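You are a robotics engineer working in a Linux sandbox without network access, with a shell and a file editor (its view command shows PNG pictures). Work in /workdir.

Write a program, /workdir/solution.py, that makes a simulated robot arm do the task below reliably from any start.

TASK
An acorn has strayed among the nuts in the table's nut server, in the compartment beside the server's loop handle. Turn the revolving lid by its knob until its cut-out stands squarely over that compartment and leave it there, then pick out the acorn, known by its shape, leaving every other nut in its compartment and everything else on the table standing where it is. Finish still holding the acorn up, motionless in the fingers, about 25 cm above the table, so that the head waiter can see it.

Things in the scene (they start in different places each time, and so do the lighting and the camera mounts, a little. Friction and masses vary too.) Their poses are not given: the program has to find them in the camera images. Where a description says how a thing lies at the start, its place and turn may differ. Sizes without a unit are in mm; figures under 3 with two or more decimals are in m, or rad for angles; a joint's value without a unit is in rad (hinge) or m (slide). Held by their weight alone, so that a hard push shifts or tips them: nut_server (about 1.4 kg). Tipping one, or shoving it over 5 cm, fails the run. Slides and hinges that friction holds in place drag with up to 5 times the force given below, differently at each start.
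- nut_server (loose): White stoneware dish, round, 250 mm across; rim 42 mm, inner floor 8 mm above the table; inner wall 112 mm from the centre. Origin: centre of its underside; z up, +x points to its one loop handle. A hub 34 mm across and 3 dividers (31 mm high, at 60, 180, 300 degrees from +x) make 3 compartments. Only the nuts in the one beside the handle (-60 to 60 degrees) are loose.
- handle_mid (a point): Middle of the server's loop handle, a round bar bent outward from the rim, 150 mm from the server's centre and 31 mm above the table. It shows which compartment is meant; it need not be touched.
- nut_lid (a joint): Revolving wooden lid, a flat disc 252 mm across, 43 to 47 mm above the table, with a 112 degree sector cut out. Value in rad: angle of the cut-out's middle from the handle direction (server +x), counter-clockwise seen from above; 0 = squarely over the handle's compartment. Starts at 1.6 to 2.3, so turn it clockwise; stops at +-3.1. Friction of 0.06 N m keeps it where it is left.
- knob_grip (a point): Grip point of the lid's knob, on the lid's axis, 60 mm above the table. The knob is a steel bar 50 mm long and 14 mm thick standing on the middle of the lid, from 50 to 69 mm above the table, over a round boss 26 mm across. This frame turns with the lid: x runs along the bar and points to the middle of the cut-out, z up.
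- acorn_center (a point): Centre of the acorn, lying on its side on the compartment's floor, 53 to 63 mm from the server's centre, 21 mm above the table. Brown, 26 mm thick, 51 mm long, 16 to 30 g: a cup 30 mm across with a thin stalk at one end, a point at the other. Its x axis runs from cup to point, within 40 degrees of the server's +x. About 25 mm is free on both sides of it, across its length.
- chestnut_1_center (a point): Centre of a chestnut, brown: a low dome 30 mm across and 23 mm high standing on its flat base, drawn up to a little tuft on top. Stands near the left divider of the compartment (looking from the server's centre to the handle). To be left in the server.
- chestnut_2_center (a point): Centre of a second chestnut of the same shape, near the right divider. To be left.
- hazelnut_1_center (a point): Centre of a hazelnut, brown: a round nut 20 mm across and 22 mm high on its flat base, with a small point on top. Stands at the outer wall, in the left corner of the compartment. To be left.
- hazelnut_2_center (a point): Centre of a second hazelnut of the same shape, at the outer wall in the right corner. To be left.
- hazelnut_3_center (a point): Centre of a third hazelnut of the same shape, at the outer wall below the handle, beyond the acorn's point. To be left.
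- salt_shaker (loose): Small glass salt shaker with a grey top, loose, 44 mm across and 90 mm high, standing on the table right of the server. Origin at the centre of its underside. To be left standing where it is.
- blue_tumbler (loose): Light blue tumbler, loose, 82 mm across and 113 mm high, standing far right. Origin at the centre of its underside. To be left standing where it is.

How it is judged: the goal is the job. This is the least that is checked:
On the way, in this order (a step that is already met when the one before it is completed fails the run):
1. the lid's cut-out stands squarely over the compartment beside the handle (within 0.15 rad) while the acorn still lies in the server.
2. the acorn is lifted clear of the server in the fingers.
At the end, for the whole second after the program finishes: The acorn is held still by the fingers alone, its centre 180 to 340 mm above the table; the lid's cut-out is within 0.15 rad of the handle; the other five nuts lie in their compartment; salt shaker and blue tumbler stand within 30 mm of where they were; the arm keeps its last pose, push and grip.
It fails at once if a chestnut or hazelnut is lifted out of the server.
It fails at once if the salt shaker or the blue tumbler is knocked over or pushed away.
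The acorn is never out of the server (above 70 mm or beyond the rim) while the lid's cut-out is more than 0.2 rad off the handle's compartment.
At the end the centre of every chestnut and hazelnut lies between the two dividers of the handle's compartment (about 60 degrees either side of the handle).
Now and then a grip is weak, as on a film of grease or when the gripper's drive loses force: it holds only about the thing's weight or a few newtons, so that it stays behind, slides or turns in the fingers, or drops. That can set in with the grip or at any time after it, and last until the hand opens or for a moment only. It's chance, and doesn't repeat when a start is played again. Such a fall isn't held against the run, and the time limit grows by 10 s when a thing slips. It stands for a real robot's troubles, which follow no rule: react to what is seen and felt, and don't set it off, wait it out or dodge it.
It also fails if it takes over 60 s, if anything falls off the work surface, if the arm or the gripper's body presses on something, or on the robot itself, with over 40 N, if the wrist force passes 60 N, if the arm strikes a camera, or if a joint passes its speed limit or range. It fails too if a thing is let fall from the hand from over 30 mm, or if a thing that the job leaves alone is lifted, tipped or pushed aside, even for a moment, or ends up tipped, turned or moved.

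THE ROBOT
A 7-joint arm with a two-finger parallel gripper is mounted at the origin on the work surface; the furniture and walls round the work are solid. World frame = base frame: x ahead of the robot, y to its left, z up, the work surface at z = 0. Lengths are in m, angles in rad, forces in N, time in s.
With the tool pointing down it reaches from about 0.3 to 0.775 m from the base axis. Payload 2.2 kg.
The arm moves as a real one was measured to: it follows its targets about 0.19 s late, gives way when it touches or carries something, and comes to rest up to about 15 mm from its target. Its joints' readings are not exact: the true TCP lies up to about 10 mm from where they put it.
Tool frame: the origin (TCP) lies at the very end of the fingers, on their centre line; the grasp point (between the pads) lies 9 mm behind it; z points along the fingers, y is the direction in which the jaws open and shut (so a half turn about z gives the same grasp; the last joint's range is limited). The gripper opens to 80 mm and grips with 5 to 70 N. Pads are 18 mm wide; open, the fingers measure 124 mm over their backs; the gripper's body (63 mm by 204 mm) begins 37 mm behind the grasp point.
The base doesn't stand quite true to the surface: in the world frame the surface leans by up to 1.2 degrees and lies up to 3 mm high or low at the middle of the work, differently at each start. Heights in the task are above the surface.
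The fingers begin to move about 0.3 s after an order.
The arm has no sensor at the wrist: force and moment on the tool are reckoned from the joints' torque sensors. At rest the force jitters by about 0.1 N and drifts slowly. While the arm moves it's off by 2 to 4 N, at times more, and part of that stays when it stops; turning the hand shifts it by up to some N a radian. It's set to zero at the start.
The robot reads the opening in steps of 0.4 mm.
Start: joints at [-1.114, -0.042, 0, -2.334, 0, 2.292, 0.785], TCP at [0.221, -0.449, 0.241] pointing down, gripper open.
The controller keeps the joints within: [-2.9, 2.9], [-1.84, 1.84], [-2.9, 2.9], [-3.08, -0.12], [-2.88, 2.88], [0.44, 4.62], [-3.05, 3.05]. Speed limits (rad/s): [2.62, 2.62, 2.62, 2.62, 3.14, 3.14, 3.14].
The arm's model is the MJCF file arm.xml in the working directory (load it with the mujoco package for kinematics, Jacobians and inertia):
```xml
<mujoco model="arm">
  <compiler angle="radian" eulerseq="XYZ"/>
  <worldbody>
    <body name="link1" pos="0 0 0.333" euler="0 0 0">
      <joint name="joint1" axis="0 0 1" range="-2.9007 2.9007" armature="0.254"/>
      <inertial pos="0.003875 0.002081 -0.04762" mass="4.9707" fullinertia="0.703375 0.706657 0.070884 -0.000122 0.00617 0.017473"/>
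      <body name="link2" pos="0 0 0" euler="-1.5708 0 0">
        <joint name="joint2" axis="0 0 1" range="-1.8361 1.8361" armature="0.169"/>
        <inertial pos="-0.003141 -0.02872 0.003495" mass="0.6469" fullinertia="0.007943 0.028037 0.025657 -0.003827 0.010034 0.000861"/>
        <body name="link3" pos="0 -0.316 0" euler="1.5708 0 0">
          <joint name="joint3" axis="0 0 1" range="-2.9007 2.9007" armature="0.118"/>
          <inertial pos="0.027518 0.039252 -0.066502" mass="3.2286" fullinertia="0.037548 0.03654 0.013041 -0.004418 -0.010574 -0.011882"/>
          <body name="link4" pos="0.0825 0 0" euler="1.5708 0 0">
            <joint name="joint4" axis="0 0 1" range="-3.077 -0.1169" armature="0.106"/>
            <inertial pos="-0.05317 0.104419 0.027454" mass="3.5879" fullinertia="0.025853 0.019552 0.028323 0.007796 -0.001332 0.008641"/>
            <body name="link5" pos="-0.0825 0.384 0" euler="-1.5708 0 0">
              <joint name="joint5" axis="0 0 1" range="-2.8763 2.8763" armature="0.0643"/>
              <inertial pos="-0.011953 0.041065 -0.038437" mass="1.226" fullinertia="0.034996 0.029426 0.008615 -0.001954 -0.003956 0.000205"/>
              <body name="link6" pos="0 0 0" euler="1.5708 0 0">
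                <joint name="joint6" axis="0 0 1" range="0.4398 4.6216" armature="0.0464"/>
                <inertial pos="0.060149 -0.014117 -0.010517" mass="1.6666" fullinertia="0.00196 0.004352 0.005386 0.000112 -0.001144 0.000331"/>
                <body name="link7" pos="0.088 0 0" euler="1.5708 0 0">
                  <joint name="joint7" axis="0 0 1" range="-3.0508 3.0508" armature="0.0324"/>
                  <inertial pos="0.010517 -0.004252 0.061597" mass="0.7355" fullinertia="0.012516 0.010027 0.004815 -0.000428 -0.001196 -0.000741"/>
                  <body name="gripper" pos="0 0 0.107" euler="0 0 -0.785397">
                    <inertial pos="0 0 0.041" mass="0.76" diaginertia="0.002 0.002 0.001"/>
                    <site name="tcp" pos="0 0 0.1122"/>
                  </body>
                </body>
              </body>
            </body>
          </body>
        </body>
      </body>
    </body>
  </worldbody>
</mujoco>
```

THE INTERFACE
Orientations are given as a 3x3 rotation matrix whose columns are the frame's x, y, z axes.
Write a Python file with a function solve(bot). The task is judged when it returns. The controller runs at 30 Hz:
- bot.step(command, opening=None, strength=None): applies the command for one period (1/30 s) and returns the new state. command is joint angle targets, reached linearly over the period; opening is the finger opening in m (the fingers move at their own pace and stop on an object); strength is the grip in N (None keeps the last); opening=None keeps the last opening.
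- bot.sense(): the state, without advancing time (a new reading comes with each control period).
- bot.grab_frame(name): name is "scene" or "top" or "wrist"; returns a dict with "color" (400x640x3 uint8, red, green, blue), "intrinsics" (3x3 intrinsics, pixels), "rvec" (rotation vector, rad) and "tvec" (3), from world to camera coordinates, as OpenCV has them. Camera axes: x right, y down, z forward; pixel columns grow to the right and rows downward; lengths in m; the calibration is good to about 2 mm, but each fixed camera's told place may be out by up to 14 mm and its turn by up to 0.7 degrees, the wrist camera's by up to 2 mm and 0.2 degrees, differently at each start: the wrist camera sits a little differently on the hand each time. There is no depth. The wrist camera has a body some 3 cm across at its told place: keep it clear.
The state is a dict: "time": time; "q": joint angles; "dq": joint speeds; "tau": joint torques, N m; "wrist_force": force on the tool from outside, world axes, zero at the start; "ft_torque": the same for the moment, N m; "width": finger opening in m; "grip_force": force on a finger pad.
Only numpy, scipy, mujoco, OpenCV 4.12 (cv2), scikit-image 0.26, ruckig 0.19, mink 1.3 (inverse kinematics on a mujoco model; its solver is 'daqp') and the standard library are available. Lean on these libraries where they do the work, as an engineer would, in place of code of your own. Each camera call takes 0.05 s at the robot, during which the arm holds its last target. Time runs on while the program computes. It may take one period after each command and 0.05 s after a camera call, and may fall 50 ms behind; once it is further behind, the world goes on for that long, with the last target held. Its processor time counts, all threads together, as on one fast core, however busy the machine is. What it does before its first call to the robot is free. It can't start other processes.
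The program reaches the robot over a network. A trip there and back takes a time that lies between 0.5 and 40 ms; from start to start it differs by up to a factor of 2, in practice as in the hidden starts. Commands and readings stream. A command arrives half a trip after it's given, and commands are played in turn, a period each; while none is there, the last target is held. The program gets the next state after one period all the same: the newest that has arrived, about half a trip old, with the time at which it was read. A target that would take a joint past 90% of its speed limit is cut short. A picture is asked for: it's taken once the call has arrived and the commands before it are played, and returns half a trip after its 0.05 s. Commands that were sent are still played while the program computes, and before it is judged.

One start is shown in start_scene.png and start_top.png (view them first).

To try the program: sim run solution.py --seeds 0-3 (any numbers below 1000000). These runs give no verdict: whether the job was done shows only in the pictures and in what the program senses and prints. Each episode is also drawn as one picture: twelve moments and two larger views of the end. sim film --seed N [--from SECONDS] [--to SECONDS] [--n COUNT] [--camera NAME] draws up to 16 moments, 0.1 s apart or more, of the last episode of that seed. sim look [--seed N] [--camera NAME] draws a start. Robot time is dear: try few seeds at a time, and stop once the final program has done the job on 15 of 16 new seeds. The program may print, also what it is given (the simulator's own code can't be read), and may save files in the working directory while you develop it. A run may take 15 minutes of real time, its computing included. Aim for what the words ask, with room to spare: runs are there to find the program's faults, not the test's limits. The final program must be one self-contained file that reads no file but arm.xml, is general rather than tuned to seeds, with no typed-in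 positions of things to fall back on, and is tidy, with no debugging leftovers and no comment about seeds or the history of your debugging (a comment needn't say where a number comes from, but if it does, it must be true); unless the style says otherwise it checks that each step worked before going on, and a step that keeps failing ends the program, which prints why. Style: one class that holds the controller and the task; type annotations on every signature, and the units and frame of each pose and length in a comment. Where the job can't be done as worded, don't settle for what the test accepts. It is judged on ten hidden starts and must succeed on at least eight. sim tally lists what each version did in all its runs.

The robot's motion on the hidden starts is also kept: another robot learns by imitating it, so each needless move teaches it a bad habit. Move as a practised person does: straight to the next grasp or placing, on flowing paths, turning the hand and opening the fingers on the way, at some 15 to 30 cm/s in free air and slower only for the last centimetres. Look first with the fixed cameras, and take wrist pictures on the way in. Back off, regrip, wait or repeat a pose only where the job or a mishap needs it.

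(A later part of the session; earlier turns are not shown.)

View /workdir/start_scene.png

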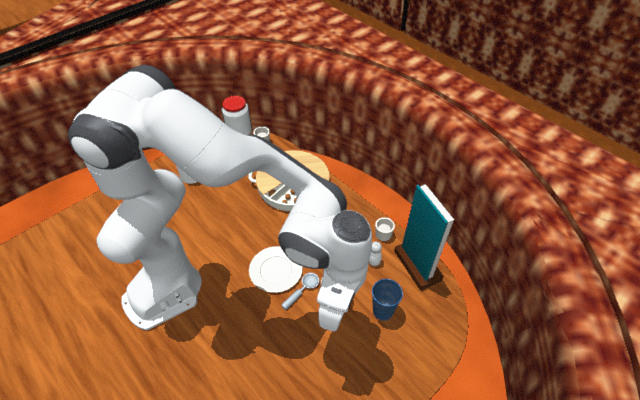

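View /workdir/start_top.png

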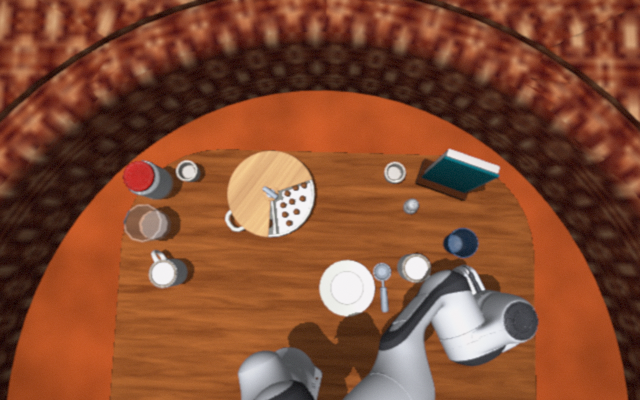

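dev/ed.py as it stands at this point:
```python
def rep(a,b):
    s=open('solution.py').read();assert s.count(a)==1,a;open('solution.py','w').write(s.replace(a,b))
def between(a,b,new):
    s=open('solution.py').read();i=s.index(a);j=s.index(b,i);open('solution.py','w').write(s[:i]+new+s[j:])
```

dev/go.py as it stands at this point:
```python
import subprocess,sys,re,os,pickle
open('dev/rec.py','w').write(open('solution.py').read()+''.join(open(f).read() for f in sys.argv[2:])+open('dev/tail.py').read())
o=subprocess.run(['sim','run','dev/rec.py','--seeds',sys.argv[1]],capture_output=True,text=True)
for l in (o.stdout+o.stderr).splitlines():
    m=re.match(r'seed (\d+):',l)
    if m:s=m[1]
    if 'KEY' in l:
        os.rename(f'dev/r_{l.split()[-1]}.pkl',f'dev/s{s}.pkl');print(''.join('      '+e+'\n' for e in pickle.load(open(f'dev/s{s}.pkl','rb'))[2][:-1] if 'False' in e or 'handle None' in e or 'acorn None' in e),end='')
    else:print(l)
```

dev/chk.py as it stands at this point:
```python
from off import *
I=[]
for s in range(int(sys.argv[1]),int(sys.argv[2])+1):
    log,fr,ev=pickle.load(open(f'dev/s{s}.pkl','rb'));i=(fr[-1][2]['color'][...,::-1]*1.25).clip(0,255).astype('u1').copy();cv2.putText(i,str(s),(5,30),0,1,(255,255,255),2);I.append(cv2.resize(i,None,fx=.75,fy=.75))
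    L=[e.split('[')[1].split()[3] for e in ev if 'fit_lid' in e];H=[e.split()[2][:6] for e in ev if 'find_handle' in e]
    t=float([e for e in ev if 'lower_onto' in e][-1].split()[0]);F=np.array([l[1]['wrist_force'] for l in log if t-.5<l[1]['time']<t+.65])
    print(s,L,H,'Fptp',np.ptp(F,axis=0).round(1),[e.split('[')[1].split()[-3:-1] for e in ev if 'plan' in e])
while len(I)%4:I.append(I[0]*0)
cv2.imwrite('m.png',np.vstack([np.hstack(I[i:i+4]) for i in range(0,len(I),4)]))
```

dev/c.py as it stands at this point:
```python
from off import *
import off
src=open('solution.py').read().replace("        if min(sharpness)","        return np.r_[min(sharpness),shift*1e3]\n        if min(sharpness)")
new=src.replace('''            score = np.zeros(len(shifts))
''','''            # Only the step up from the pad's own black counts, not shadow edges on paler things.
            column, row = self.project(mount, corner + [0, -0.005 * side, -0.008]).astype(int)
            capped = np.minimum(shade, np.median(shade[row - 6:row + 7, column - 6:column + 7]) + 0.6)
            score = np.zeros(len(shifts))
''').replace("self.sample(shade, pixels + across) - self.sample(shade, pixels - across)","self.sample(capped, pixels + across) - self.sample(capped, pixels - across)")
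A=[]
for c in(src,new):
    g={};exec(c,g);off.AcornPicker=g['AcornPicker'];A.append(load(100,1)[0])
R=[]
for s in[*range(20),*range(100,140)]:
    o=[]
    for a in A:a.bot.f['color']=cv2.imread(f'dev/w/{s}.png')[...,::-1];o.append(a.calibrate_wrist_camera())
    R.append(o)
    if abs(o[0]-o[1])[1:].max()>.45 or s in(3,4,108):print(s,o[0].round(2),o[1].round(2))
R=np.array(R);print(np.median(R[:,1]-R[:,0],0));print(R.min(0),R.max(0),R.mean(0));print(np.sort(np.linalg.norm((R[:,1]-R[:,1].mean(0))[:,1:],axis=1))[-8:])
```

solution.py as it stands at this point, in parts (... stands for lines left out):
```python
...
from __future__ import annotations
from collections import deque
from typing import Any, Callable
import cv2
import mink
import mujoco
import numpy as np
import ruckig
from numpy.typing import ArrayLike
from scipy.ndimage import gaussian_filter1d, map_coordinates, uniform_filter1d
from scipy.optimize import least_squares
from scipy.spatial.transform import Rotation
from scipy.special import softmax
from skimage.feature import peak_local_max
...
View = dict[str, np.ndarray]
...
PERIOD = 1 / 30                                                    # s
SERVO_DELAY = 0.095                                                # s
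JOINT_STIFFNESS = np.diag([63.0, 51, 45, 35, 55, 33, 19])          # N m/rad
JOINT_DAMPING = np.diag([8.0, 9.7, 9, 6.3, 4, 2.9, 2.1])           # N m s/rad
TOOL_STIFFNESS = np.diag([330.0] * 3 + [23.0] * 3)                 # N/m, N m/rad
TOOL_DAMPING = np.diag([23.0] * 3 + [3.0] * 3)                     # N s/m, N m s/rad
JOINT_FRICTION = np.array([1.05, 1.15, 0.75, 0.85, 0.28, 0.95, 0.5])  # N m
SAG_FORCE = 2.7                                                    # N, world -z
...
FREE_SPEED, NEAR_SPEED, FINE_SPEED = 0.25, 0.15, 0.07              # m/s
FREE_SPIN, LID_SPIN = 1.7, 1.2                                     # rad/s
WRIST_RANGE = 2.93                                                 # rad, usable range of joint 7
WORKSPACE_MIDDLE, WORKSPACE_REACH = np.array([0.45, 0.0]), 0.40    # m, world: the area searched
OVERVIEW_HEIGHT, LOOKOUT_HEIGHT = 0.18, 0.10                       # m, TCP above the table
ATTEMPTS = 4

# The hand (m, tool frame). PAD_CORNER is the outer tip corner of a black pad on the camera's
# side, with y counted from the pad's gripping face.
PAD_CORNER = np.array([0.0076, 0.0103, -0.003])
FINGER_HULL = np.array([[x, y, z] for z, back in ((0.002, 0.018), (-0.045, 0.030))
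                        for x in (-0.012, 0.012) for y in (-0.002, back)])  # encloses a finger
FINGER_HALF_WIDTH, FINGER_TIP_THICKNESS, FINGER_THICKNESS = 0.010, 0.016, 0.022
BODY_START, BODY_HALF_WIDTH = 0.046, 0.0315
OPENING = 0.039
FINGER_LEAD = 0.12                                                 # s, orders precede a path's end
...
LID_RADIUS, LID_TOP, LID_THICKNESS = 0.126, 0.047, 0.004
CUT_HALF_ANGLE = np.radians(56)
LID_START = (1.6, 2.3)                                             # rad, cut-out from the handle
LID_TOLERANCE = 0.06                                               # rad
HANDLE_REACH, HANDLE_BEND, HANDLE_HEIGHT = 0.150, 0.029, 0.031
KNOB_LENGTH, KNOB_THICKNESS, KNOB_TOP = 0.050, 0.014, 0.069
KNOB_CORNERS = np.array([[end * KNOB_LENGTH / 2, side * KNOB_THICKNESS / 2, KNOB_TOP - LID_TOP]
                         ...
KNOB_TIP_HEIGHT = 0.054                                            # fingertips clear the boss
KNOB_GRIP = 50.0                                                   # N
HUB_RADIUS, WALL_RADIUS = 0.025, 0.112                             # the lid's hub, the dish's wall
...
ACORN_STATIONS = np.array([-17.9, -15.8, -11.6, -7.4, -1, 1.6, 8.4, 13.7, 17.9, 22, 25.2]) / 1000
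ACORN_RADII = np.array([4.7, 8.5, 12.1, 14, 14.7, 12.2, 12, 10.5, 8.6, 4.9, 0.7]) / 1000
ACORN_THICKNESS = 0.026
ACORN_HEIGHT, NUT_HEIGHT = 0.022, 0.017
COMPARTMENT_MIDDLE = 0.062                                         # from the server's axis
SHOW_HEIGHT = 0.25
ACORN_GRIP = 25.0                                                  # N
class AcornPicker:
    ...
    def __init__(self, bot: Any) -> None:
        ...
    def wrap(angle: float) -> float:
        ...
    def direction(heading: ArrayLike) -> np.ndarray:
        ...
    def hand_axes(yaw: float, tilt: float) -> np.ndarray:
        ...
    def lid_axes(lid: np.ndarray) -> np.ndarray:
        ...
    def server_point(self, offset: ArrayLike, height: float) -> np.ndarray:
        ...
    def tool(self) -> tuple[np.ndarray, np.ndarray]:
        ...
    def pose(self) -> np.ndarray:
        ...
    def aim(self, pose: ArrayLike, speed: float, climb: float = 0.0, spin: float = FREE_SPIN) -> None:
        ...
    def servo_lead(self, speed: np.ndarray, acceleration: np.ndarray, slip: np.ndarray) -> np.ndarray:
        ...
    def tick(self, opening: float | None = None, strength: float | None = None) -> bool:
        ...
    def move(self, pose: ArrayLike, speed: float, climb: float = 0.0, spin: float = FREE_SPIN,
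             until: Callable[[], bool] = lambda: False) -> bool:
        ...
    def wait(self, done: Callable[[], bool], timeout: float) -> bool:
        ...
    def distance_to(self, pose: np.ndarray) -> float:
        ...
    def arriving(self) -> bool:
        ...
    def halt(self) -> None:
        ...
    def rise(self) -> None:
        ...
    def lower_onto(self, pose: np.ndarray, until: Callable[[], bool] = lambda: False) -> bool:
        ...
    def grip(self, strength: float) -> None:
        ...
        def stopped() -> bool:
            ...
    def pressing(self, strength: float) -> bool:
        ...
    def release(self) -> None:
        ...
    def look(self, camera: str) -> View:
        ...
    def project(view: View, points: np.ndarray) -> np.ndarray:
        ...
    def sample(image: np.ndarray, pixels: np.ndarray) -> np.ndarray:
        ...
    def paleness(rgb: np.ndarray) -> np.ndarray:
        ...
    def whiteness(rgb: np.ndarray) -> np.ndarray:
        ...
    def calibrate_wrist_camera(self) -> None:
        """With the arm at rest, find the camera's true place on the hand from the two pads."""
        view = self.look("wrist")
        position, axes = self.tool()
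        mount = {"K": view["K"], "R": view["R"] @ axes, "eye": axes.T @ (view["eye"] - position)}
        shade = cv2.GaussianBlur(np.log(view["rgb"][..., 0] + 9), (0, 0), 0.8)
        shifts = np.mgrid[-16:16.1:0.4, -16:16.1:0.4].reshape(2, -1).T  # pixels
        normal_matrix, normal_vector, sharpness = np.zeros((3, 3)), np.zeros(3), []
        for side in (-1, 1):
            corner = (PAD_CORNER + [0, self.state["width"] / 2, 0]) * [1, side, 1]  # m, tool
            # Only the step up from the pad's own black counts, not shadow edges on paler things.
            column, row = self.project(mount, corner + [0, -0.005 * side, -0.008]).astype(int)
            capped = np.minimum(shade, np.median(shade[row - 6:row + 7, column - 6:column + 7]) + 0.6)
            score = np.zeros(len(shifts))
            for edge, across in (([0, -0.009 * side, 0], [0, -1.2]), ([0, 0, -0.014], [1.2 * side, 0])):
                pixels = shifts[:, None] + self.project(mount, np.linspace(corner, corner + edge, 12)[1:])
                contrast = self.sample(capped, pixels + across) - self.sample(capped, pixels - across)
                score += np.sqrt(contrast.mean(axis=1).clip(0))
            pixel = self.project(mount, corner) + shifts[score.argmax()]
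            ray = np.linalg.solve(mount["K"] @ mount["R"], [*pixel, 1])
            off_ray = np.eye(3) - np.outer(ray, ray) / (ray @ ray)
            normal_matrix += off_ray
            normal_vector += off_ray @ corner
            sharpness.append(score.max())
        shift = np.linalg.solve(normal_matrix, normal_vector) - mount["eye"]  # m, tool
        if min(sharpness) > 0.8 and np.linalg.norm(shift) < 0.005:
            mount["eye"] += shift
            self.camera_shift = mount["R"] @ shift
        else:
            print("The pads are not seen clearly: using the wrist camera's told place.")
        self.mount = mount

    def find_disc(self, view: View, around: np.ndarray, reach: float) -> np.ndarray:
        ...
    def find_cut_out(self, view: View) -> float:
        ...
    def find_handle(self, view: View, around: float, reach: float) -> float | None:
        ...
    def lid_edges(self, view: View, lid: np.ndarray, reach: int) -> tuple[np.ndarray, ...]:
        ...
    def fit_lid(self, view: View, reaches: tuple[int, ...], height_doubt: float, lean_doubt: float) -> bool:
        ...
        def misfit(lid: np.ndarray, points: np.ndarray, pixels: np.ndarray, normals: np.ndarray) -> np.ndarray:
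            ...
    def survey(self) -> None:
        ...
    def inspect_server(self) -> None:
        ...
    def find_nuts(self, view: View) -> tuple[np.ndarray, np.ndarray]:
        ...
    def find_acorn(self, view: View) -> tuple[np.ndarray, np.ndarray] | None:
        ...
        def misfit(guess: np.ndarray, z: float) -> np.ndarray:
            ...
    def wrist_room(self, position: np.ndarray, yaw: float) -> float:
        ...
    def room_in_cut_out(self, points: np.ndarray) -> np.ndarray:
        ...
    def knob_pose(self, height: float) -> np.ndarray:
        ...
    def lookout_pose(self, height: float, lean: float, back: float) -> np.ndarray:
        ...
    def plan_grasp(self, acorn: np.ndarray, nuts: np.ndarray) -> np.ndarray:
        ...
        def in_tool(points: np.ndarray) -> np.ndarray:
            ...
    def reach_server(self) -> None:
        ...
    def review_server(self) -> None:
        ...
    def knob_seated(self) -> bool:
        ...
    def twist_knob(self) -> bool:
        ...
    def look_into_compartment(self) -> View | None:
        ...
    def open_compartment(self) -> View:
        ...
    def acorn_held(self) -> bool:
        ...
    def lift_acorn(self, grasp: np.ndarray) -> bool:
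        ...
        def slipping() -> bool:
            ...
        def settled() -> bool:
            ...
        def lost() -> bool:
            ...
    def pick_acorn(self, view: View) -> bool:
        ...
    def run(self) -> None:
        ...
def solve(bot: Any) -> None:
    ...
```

```bash
cd /workdir; python dev/c.py
```

```text
3 [ 1.81  0.47 -1.57  0.71] [ 1.5   0.64 -1.61  0.9 ]
4 [ 1.75  0.42 -1.51 -1.66] [ 1.42  0.57 -1.52 -1.59]
100 [ 1.46 -1.84  1.71  4.54] [ 1.33  2.01 -1.09  0.3 ]
108 [ 1.55 -1.54  1.8   3.35] [ 1.32  2.42 -1.13 -0.98]
[-0.3044  0.2381 -0.0165  0.08  ]
[[ 1.3563 -1.8406 -3.3663 -2.1529]
 [ 1.2816 -0.9162 -3.3877 -2.2912]] [[1.9816 2.6807 1.7956 4.5385]
 [1.5778 2.8481 1.0173 1.4791]] [[ 1.7537  0.7134 -1.3132 -0.0168]
 [ 1.4672  1.0542 -1.4233 -0.1223]]
[2.1156 2.1184 2.1372 2.176  2.2165 2.3887 2.5068 2.6099]
```

```bash
cd /workdir; PYTHONPATH=dev python - <<'E'
from ed import *
rep('''            score = np.zeros(len(shifts))
''','''            # Only the step up from the pad's own black counts, not shadow edges on paler things.
            column, row = self.project(mount, corner + [0, -0.005 * side, -0.008]).astype(int)
            capped = np.minimum(shade, np.median(shade[row - 6:row + 7, column - 6:column + 7]) + 0.6)
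            score = np.zeros(len(shifts))
''')
rep("self.sample(shade, pixels + across) - self.sample(shade, pixels - across)","self.sample(capped, pixels + across) - self.sample(capped, pixels - across)")
rep("[0.0078, 0.0103","[0.0076, 0.0103")
E
python dev/go.py 100,108,200,201,202,203,204,205,206,207 | grep -v "drawn\|printed\|find_handle\|is square"; sim run solution.py --seeds 208-215 | grep -v "drawn\|printed"
python dev/chk.py 200 207
python - <<'E'
import cv2,glob,numpy as np
I=[]
for s in range(200,216):
    i=cv2.imread(sorted(glob.glob(f'pics/film_*_{s}.png'))[-1])[675:];i=cv2.resize(i,None,fx=.53,fy=.53,interpolation=cv2.INTER_AREA);cv2.putText(i,str(s),(5,40),0,.8,(255,255,255),2);I.append(i)
I+=[i*0]*2
cv2.imwrite('m.png',np.vstack([np.hstack(I[k:k+3]) for k in range(0,18,3)]))
E
```

View /workdir/m.png

```text
seed 100: ran (14.85 s)
  peaks (forces smoothed over 0.04 s; joint_speed as a share of its limit): {'wrist_N': 6.97, 'joint_speed': 0.41}
    END t=12.5 z=0.246 drift=0.19 dq=0.006 w=0.0254 lid=True None turns=0 acorn [59.  5.] 0.17 nuts 5 [1.6 0.6 0.4 1.4 0.8]
seed 108: ran (14.18 s)
  peaks (forces smoothed over 0.04 s; joint_speed as a share of its limit): {'wrist_N': 7.06, 'joint_speed': 0.41}
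    END t=11.8 z=0.245 drift=0.13 dq=0.005 w=0.0254 lid=True None turns=0 acorn [55.  2.] -0.09 nuts 5 [0.9 1.2 1.6 1.4 0.7]
seed 200: ran (14.78 s)
  peaks (forces smoothed over 0.04 s; joint_speed as a share of its limit): {'wrist_N': 7.11, 'joint_speed': 0.4}
    END t=12.4 z=0.246 drift=0.16 dq=0.004 w=0.0254 lid=True None turns=0 acorn [60.  2.] -0.53 nuts 5 [1.2 1.5 0.8 1.9]
seed 201: ran (14.19 s)
  peaks (forces smoothed over 0.04 s; joint_speed as a share of its limit): {'wrist_N': 6.39, 'joint_speed': 0.39}
    END t=11.8 z=0.245 drift=0.10 dq=0.008 w=0.0254 lid=True None turns=-1 acorn [59. -6.] 0.41 nuts 5 [1.5 0.6 2.2 1.  1.8]
seed 202: ran (14.95 s)
  peaks (forces smoothed over 0.04 s; joint_speed as a share of its limit): {'wrist_N': 6.48, 'joint_speed': 0.39}
    END t=12.6 z=0.245 drift=0.18 dq=0.012 w=0.0254 lid=True -0.027 turns=-1 acorn [58.  3.] -0.3 nuts 5 [1.5 1.3 1.7 2.2 2.2]
seed 203: ran (14.32 s)
  peaks (forces smoothed over 0.04 s; joint_speed as a share of its limit): {'wrist_N': 6.47, 'joint_speed': 0.41}
    END t=12.0 z=0.244 drift=0.19 dq=0.009 w=0.0254 lid=True None turns=0 acorn [62.  2.] 0.18 nuts 5 [1.4 2.4 2.  1.5 1.1]
seed 204: ran (19.52 s)
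  peaks (forces smoothed over 0.04 s; joint_speed as a share of its limit): {'wrist_N': 6.72, 'joint_speed': 0.39}
    The grip on the acorn did not hold.
    END t=17.2 z=0.246 drift=0.10 dq=0.005 w=0.0254 lid=True None turns=0 acorn [57. -8.] 0.55 nuts 5 [1.4 1.1 1.9 0.7]
seed 205: ran (14.69 s)
  peaks (forces smoothed over 0.04 s; joint_speed as a share of its limit): {'wrist_N': 6.96, 'joint_speed': 0.42}
    END t=12.3 z=0.244 drift=0.03 dq=0.004 w=0.0254 lid=True None turns=0 acorn [56.  1.] -0.1 nuts 5 [2.4 1.4 1.5 1.2 1.2]
seed 206: ran (14.77 s)
  peaks (forces smoothed over 0.04 s; joint_speed as a share of its limit): {'wrist_N': 6.36, 'joint_speed': 0.43}
    END t=12.4 z=0.245 drift=0.03 dq=0.005 w=0.0254 lid=True None turns=0 acorn [55.  5.] 0.1 nuts 5 [1.9 0.7 0.9 0.8 0.9]
seed 207: ran (14.58 s)
  peaks (forces smoothed over 0.04 s; joint_speed as a share of its limit): {'wrist_N': 6.05, 'joint_speed': 0.39}
    END t=12.2 z=0.245 drift=0.07 dq=0.005 w=0.0254 lid=True 0.033 turns=-1 acorn [57.  5.] 0.14 nuts 5 [1.4 1.1 1.8 1.6 1.9]
10 run
seed 208: ran (13.61 s)
  peaks (forces smoothed over 0.04 s; joint_speed as a share of its limit): {'wrist_N': 6.45, 'joint_speed': 0.44}
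    The lid is square over the compartment and the acorn is held up.
seed 209: ran (13.13 s)
  peaks (forces smoothed over 0.04 s; joint_speed as a share of its limit): {'wrist_N': 6.45, 'joint_speed': 0.39}
    The lid is square over the compartment and the acorn is held up.
seed 210: ran (12.76 s)
  peaks (forces smoothed over 0.04 s; joint_speed as a share of its limit): {'wrist_N': 6.51, 'joint_speed': 0.4}
    The lid is square over the compartment and the acorn is held up.
seed 211: ran (13.3 s)
  peaks (forces smoothed over 0.04 s; joint_speed as a share of its limit): {'wrist_N': 6.93, 'joint_speed': 0.57}
    The lid is square over the compartment and the acorn is held up.
seed 212: ran (12.52 s, 0.06 s of it while the program computed)
  peaks (forces smoothed over 0.04 s; joint_speed as a share of its limit): {'wrist_N': 8.92, 'joint_speed': 0.48}
    The lid is square over the compartment and the acorn is held up.
seed 213: ran (13.5 s)
  peaks (forces smoothed over 0.04 s; joint_speed as a share of its limit): {'wrist_N': 6.71, 'joint_speed': 0.4}
    The lid is square over the compartment and the acorn is held up.
seed 214: ran (13.13 s)
  peaks (forces smoothed over 0.04 s; joint_speed as a share of its limit): {'wrist_N': 7.69, 'joint_speed': 0.48}
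    The lid is square over the compartment and the acorn is held up.
seed 215: ran (12.93 s)
  peaks (forces smoothed over 0.04 s; joint_speed as a share of its limit): {'wrist_N': 6.15, 'joint_speed': 0.47}
    The lid is square over the compartment and the acorn is held up.
8 run
200 ['3.044', '3.0613', '3.0504', '1.0615', '1.0591'] ['1.0451', 'None', 'None'] Fptp [2.7 2.7 2.4] [['0.24', ']']]
201 ['3.8054', '3.8041', '3.7997', '1.722', '1.723'] ['1.7113', 'None', 'None'] Fptp [2.  2.2 2.3] [['-0.24', ']']]
202 ['3.7023', '3.6932', '3.696', '1.8891', '1.8833'] ['1.8914', '1.8860', '1.9107'] Fptp [2.  2.1 2.2] [['-0.24', ']']]
203 ['2.95', '2.958', '2.9517', '1.1507', '1.1543'] ['1.1328', '1.1403', 'None'] Fptp [1.8 2.  3. ] [['0.16', ']']]
204 ['2.7258', '2.7283', '2.7296', '1.1179', '1.1166', '1.1177'] ['1.1135', 'None', 'None'] Fptp [2.6 1.8 2.7] [['0.24', ']'], ['0.24', ']']]
205 ['2.9622', '2.9572', '2.9567', '1.0733', '1.0711'] ['1.0669', 'None', 'None'] Fptp [2.1 2.7 2.6] [['0.16', ']']]
206 ['3.4929', '3.5226', '3.5105', '1.3013', '1.3008'] ['1.2771', '1.2943', 'None'] Fptp [2.9 2.3 1.6] [['0.24', ']']]
207 ['3.8711', '3.8673', '3.8651', '1.7133', '1.7097'] ['1.7087', 'None', '1.6763'] Fptp [2.5 2.3 2.7] [['-0.16', ']']]
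```

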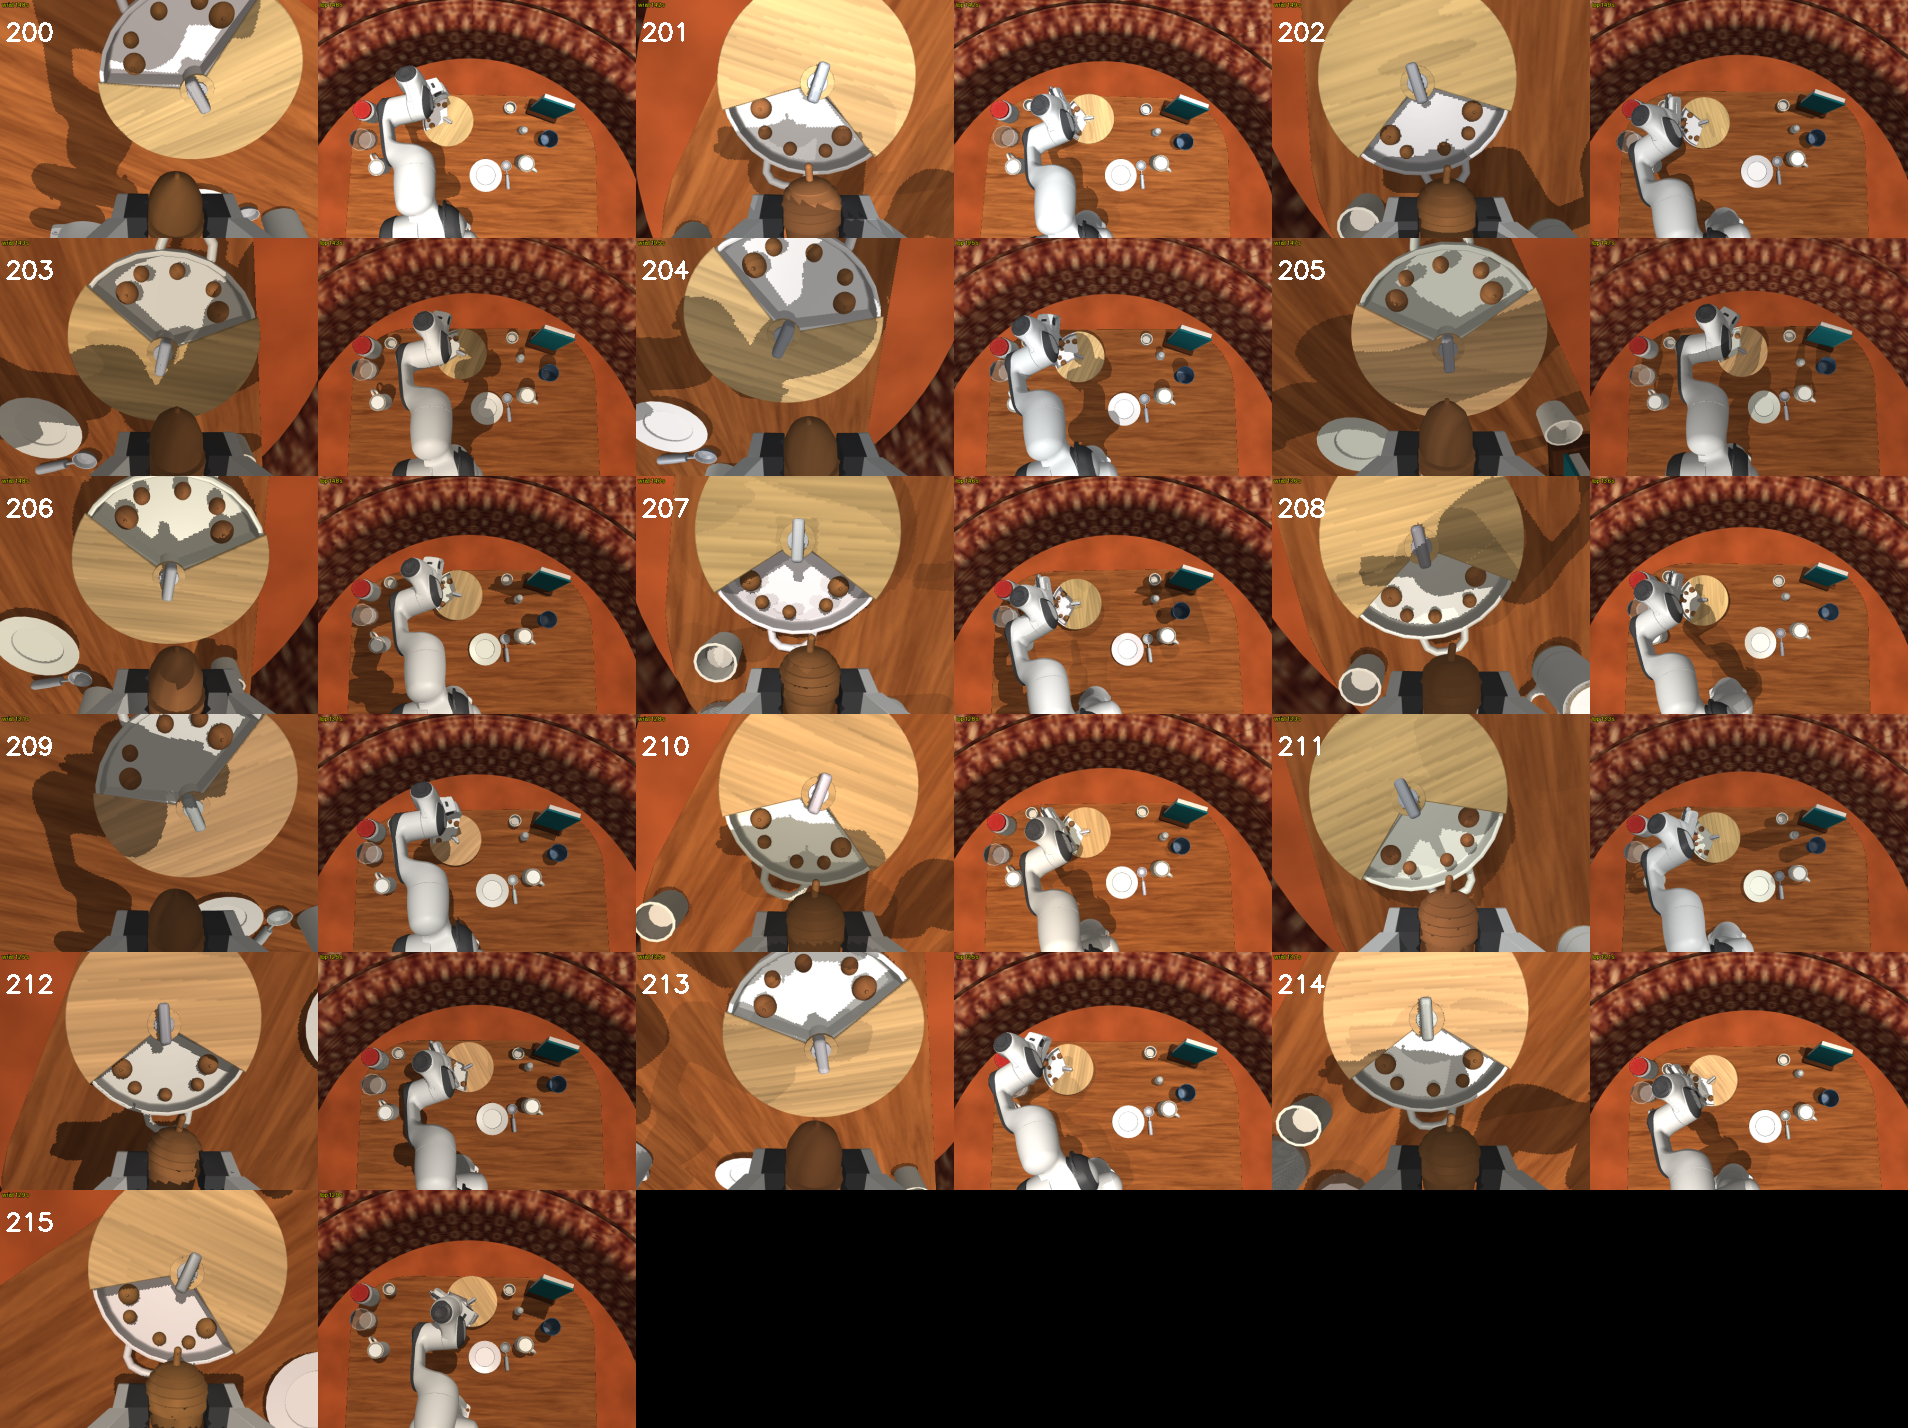

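```bash
cd /workdir; python - <<'E'
import pickle,ast
print([(round(s['time'],1),round(float(p[2]),3),round(s['width'],4),round(s['grip_force'],1)) for c,s,p,l in pickle.load(open('dev/s204.pkl','rb'))[0][::6] if 9.6<s['time']<13])
t=ast.parse(open('solution.py').read())
print([f.name for f in ast.walk(t) if isinstance(f,ast.FunctionDef) and (f.returns is None or any(a.annotation is None and a.arg!='self' for a in f.args.args))])
import re;s=open('solution.py').read();print([n for n in set(re.findall(r'\b[A-Z_]{4,}\b',s)) if len(re.findall(r'\b'+n+r'\b',s))<2],re.findall('seed|debug|pickle|open\\(',s))
E
sim tally | tail -8
```

```text
[(9.7, 0.023, 0.039, 0.0), (9.9, 0.023, 0.0382, 0.0), (10.1, 0.023, 0.0254, 24.8), (10.3, 0.024, 0.0254, 8.5), (10.5, 0.033, 0.0254, 7.2), (10.7, 0.037, 0.0254, 7.2), (10.9, 0.034, 0.0254, 7.2), (11.1, 0.025, 0.0254, 7.2), (11.3, 0.024, 0.0254, 7.2), (11.5, 0.024, 0.0254, 7.2), (11.7, 0.024, 0.0339, 0.0), (11.9, 0.028, 0.039, 0.0), (12.1, 0.049, 0.039, 0.0), (12.3, 0.075, 0.039, 0.0), (12.5, 0.09, 0.039, 0.0), (12.7, 0.099, 0.039, 0.0)]
[]
['TM_CCORR', 'INTER_LINEAR'] []
version 8, dev/rec.py: 1 runs, on seeds 21; peak wrist force 6 N, highest fall 12 mm, largest shift of a thing to be left alone 0 mm
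version 9, dev/rec.py: 2 runs, on seeds 22-23; peak wrist force 12 N, highest fall 136 mm, largest shift of a thing to be left alone 0 mm
version 10, dev/rec.py: 1 runs, on seeds 20; peak wrist force 6 N, highest fall 0 mm, largest shift of a thing to be left alone 0 mm
version 11, dev/rec.py: 2 runs, on seeds 22,24; peak wrist force 6 N, highest fall 164 mm, largest shift of a thing to be left alone 0 mm
version 12, dev/rec.py: 8 runs, on seeds 100-107; peak wrist force 9 N, highest fall 0 mm, largest shift of a thing to be left alone 0 mm
version 13, solution.py: 8 runs, on seeds 108-115; peak wrist force 12 N, highest fall 0 mm, largest shift of a thing to be left alone 0 mm
version 14, dev/rec.py: 10 runs, on seeds 100,108,200-207; peak wrist force 7 N, highest fall 0 mm, largest shift of a thing to be left alone 0 mm
version 15, solution.py as it stands: 8 runs, on seeds 208-215; peak wrist force 9 N, highest fall 0 mm, largest shift of a thing to be left alone 0 mm
```

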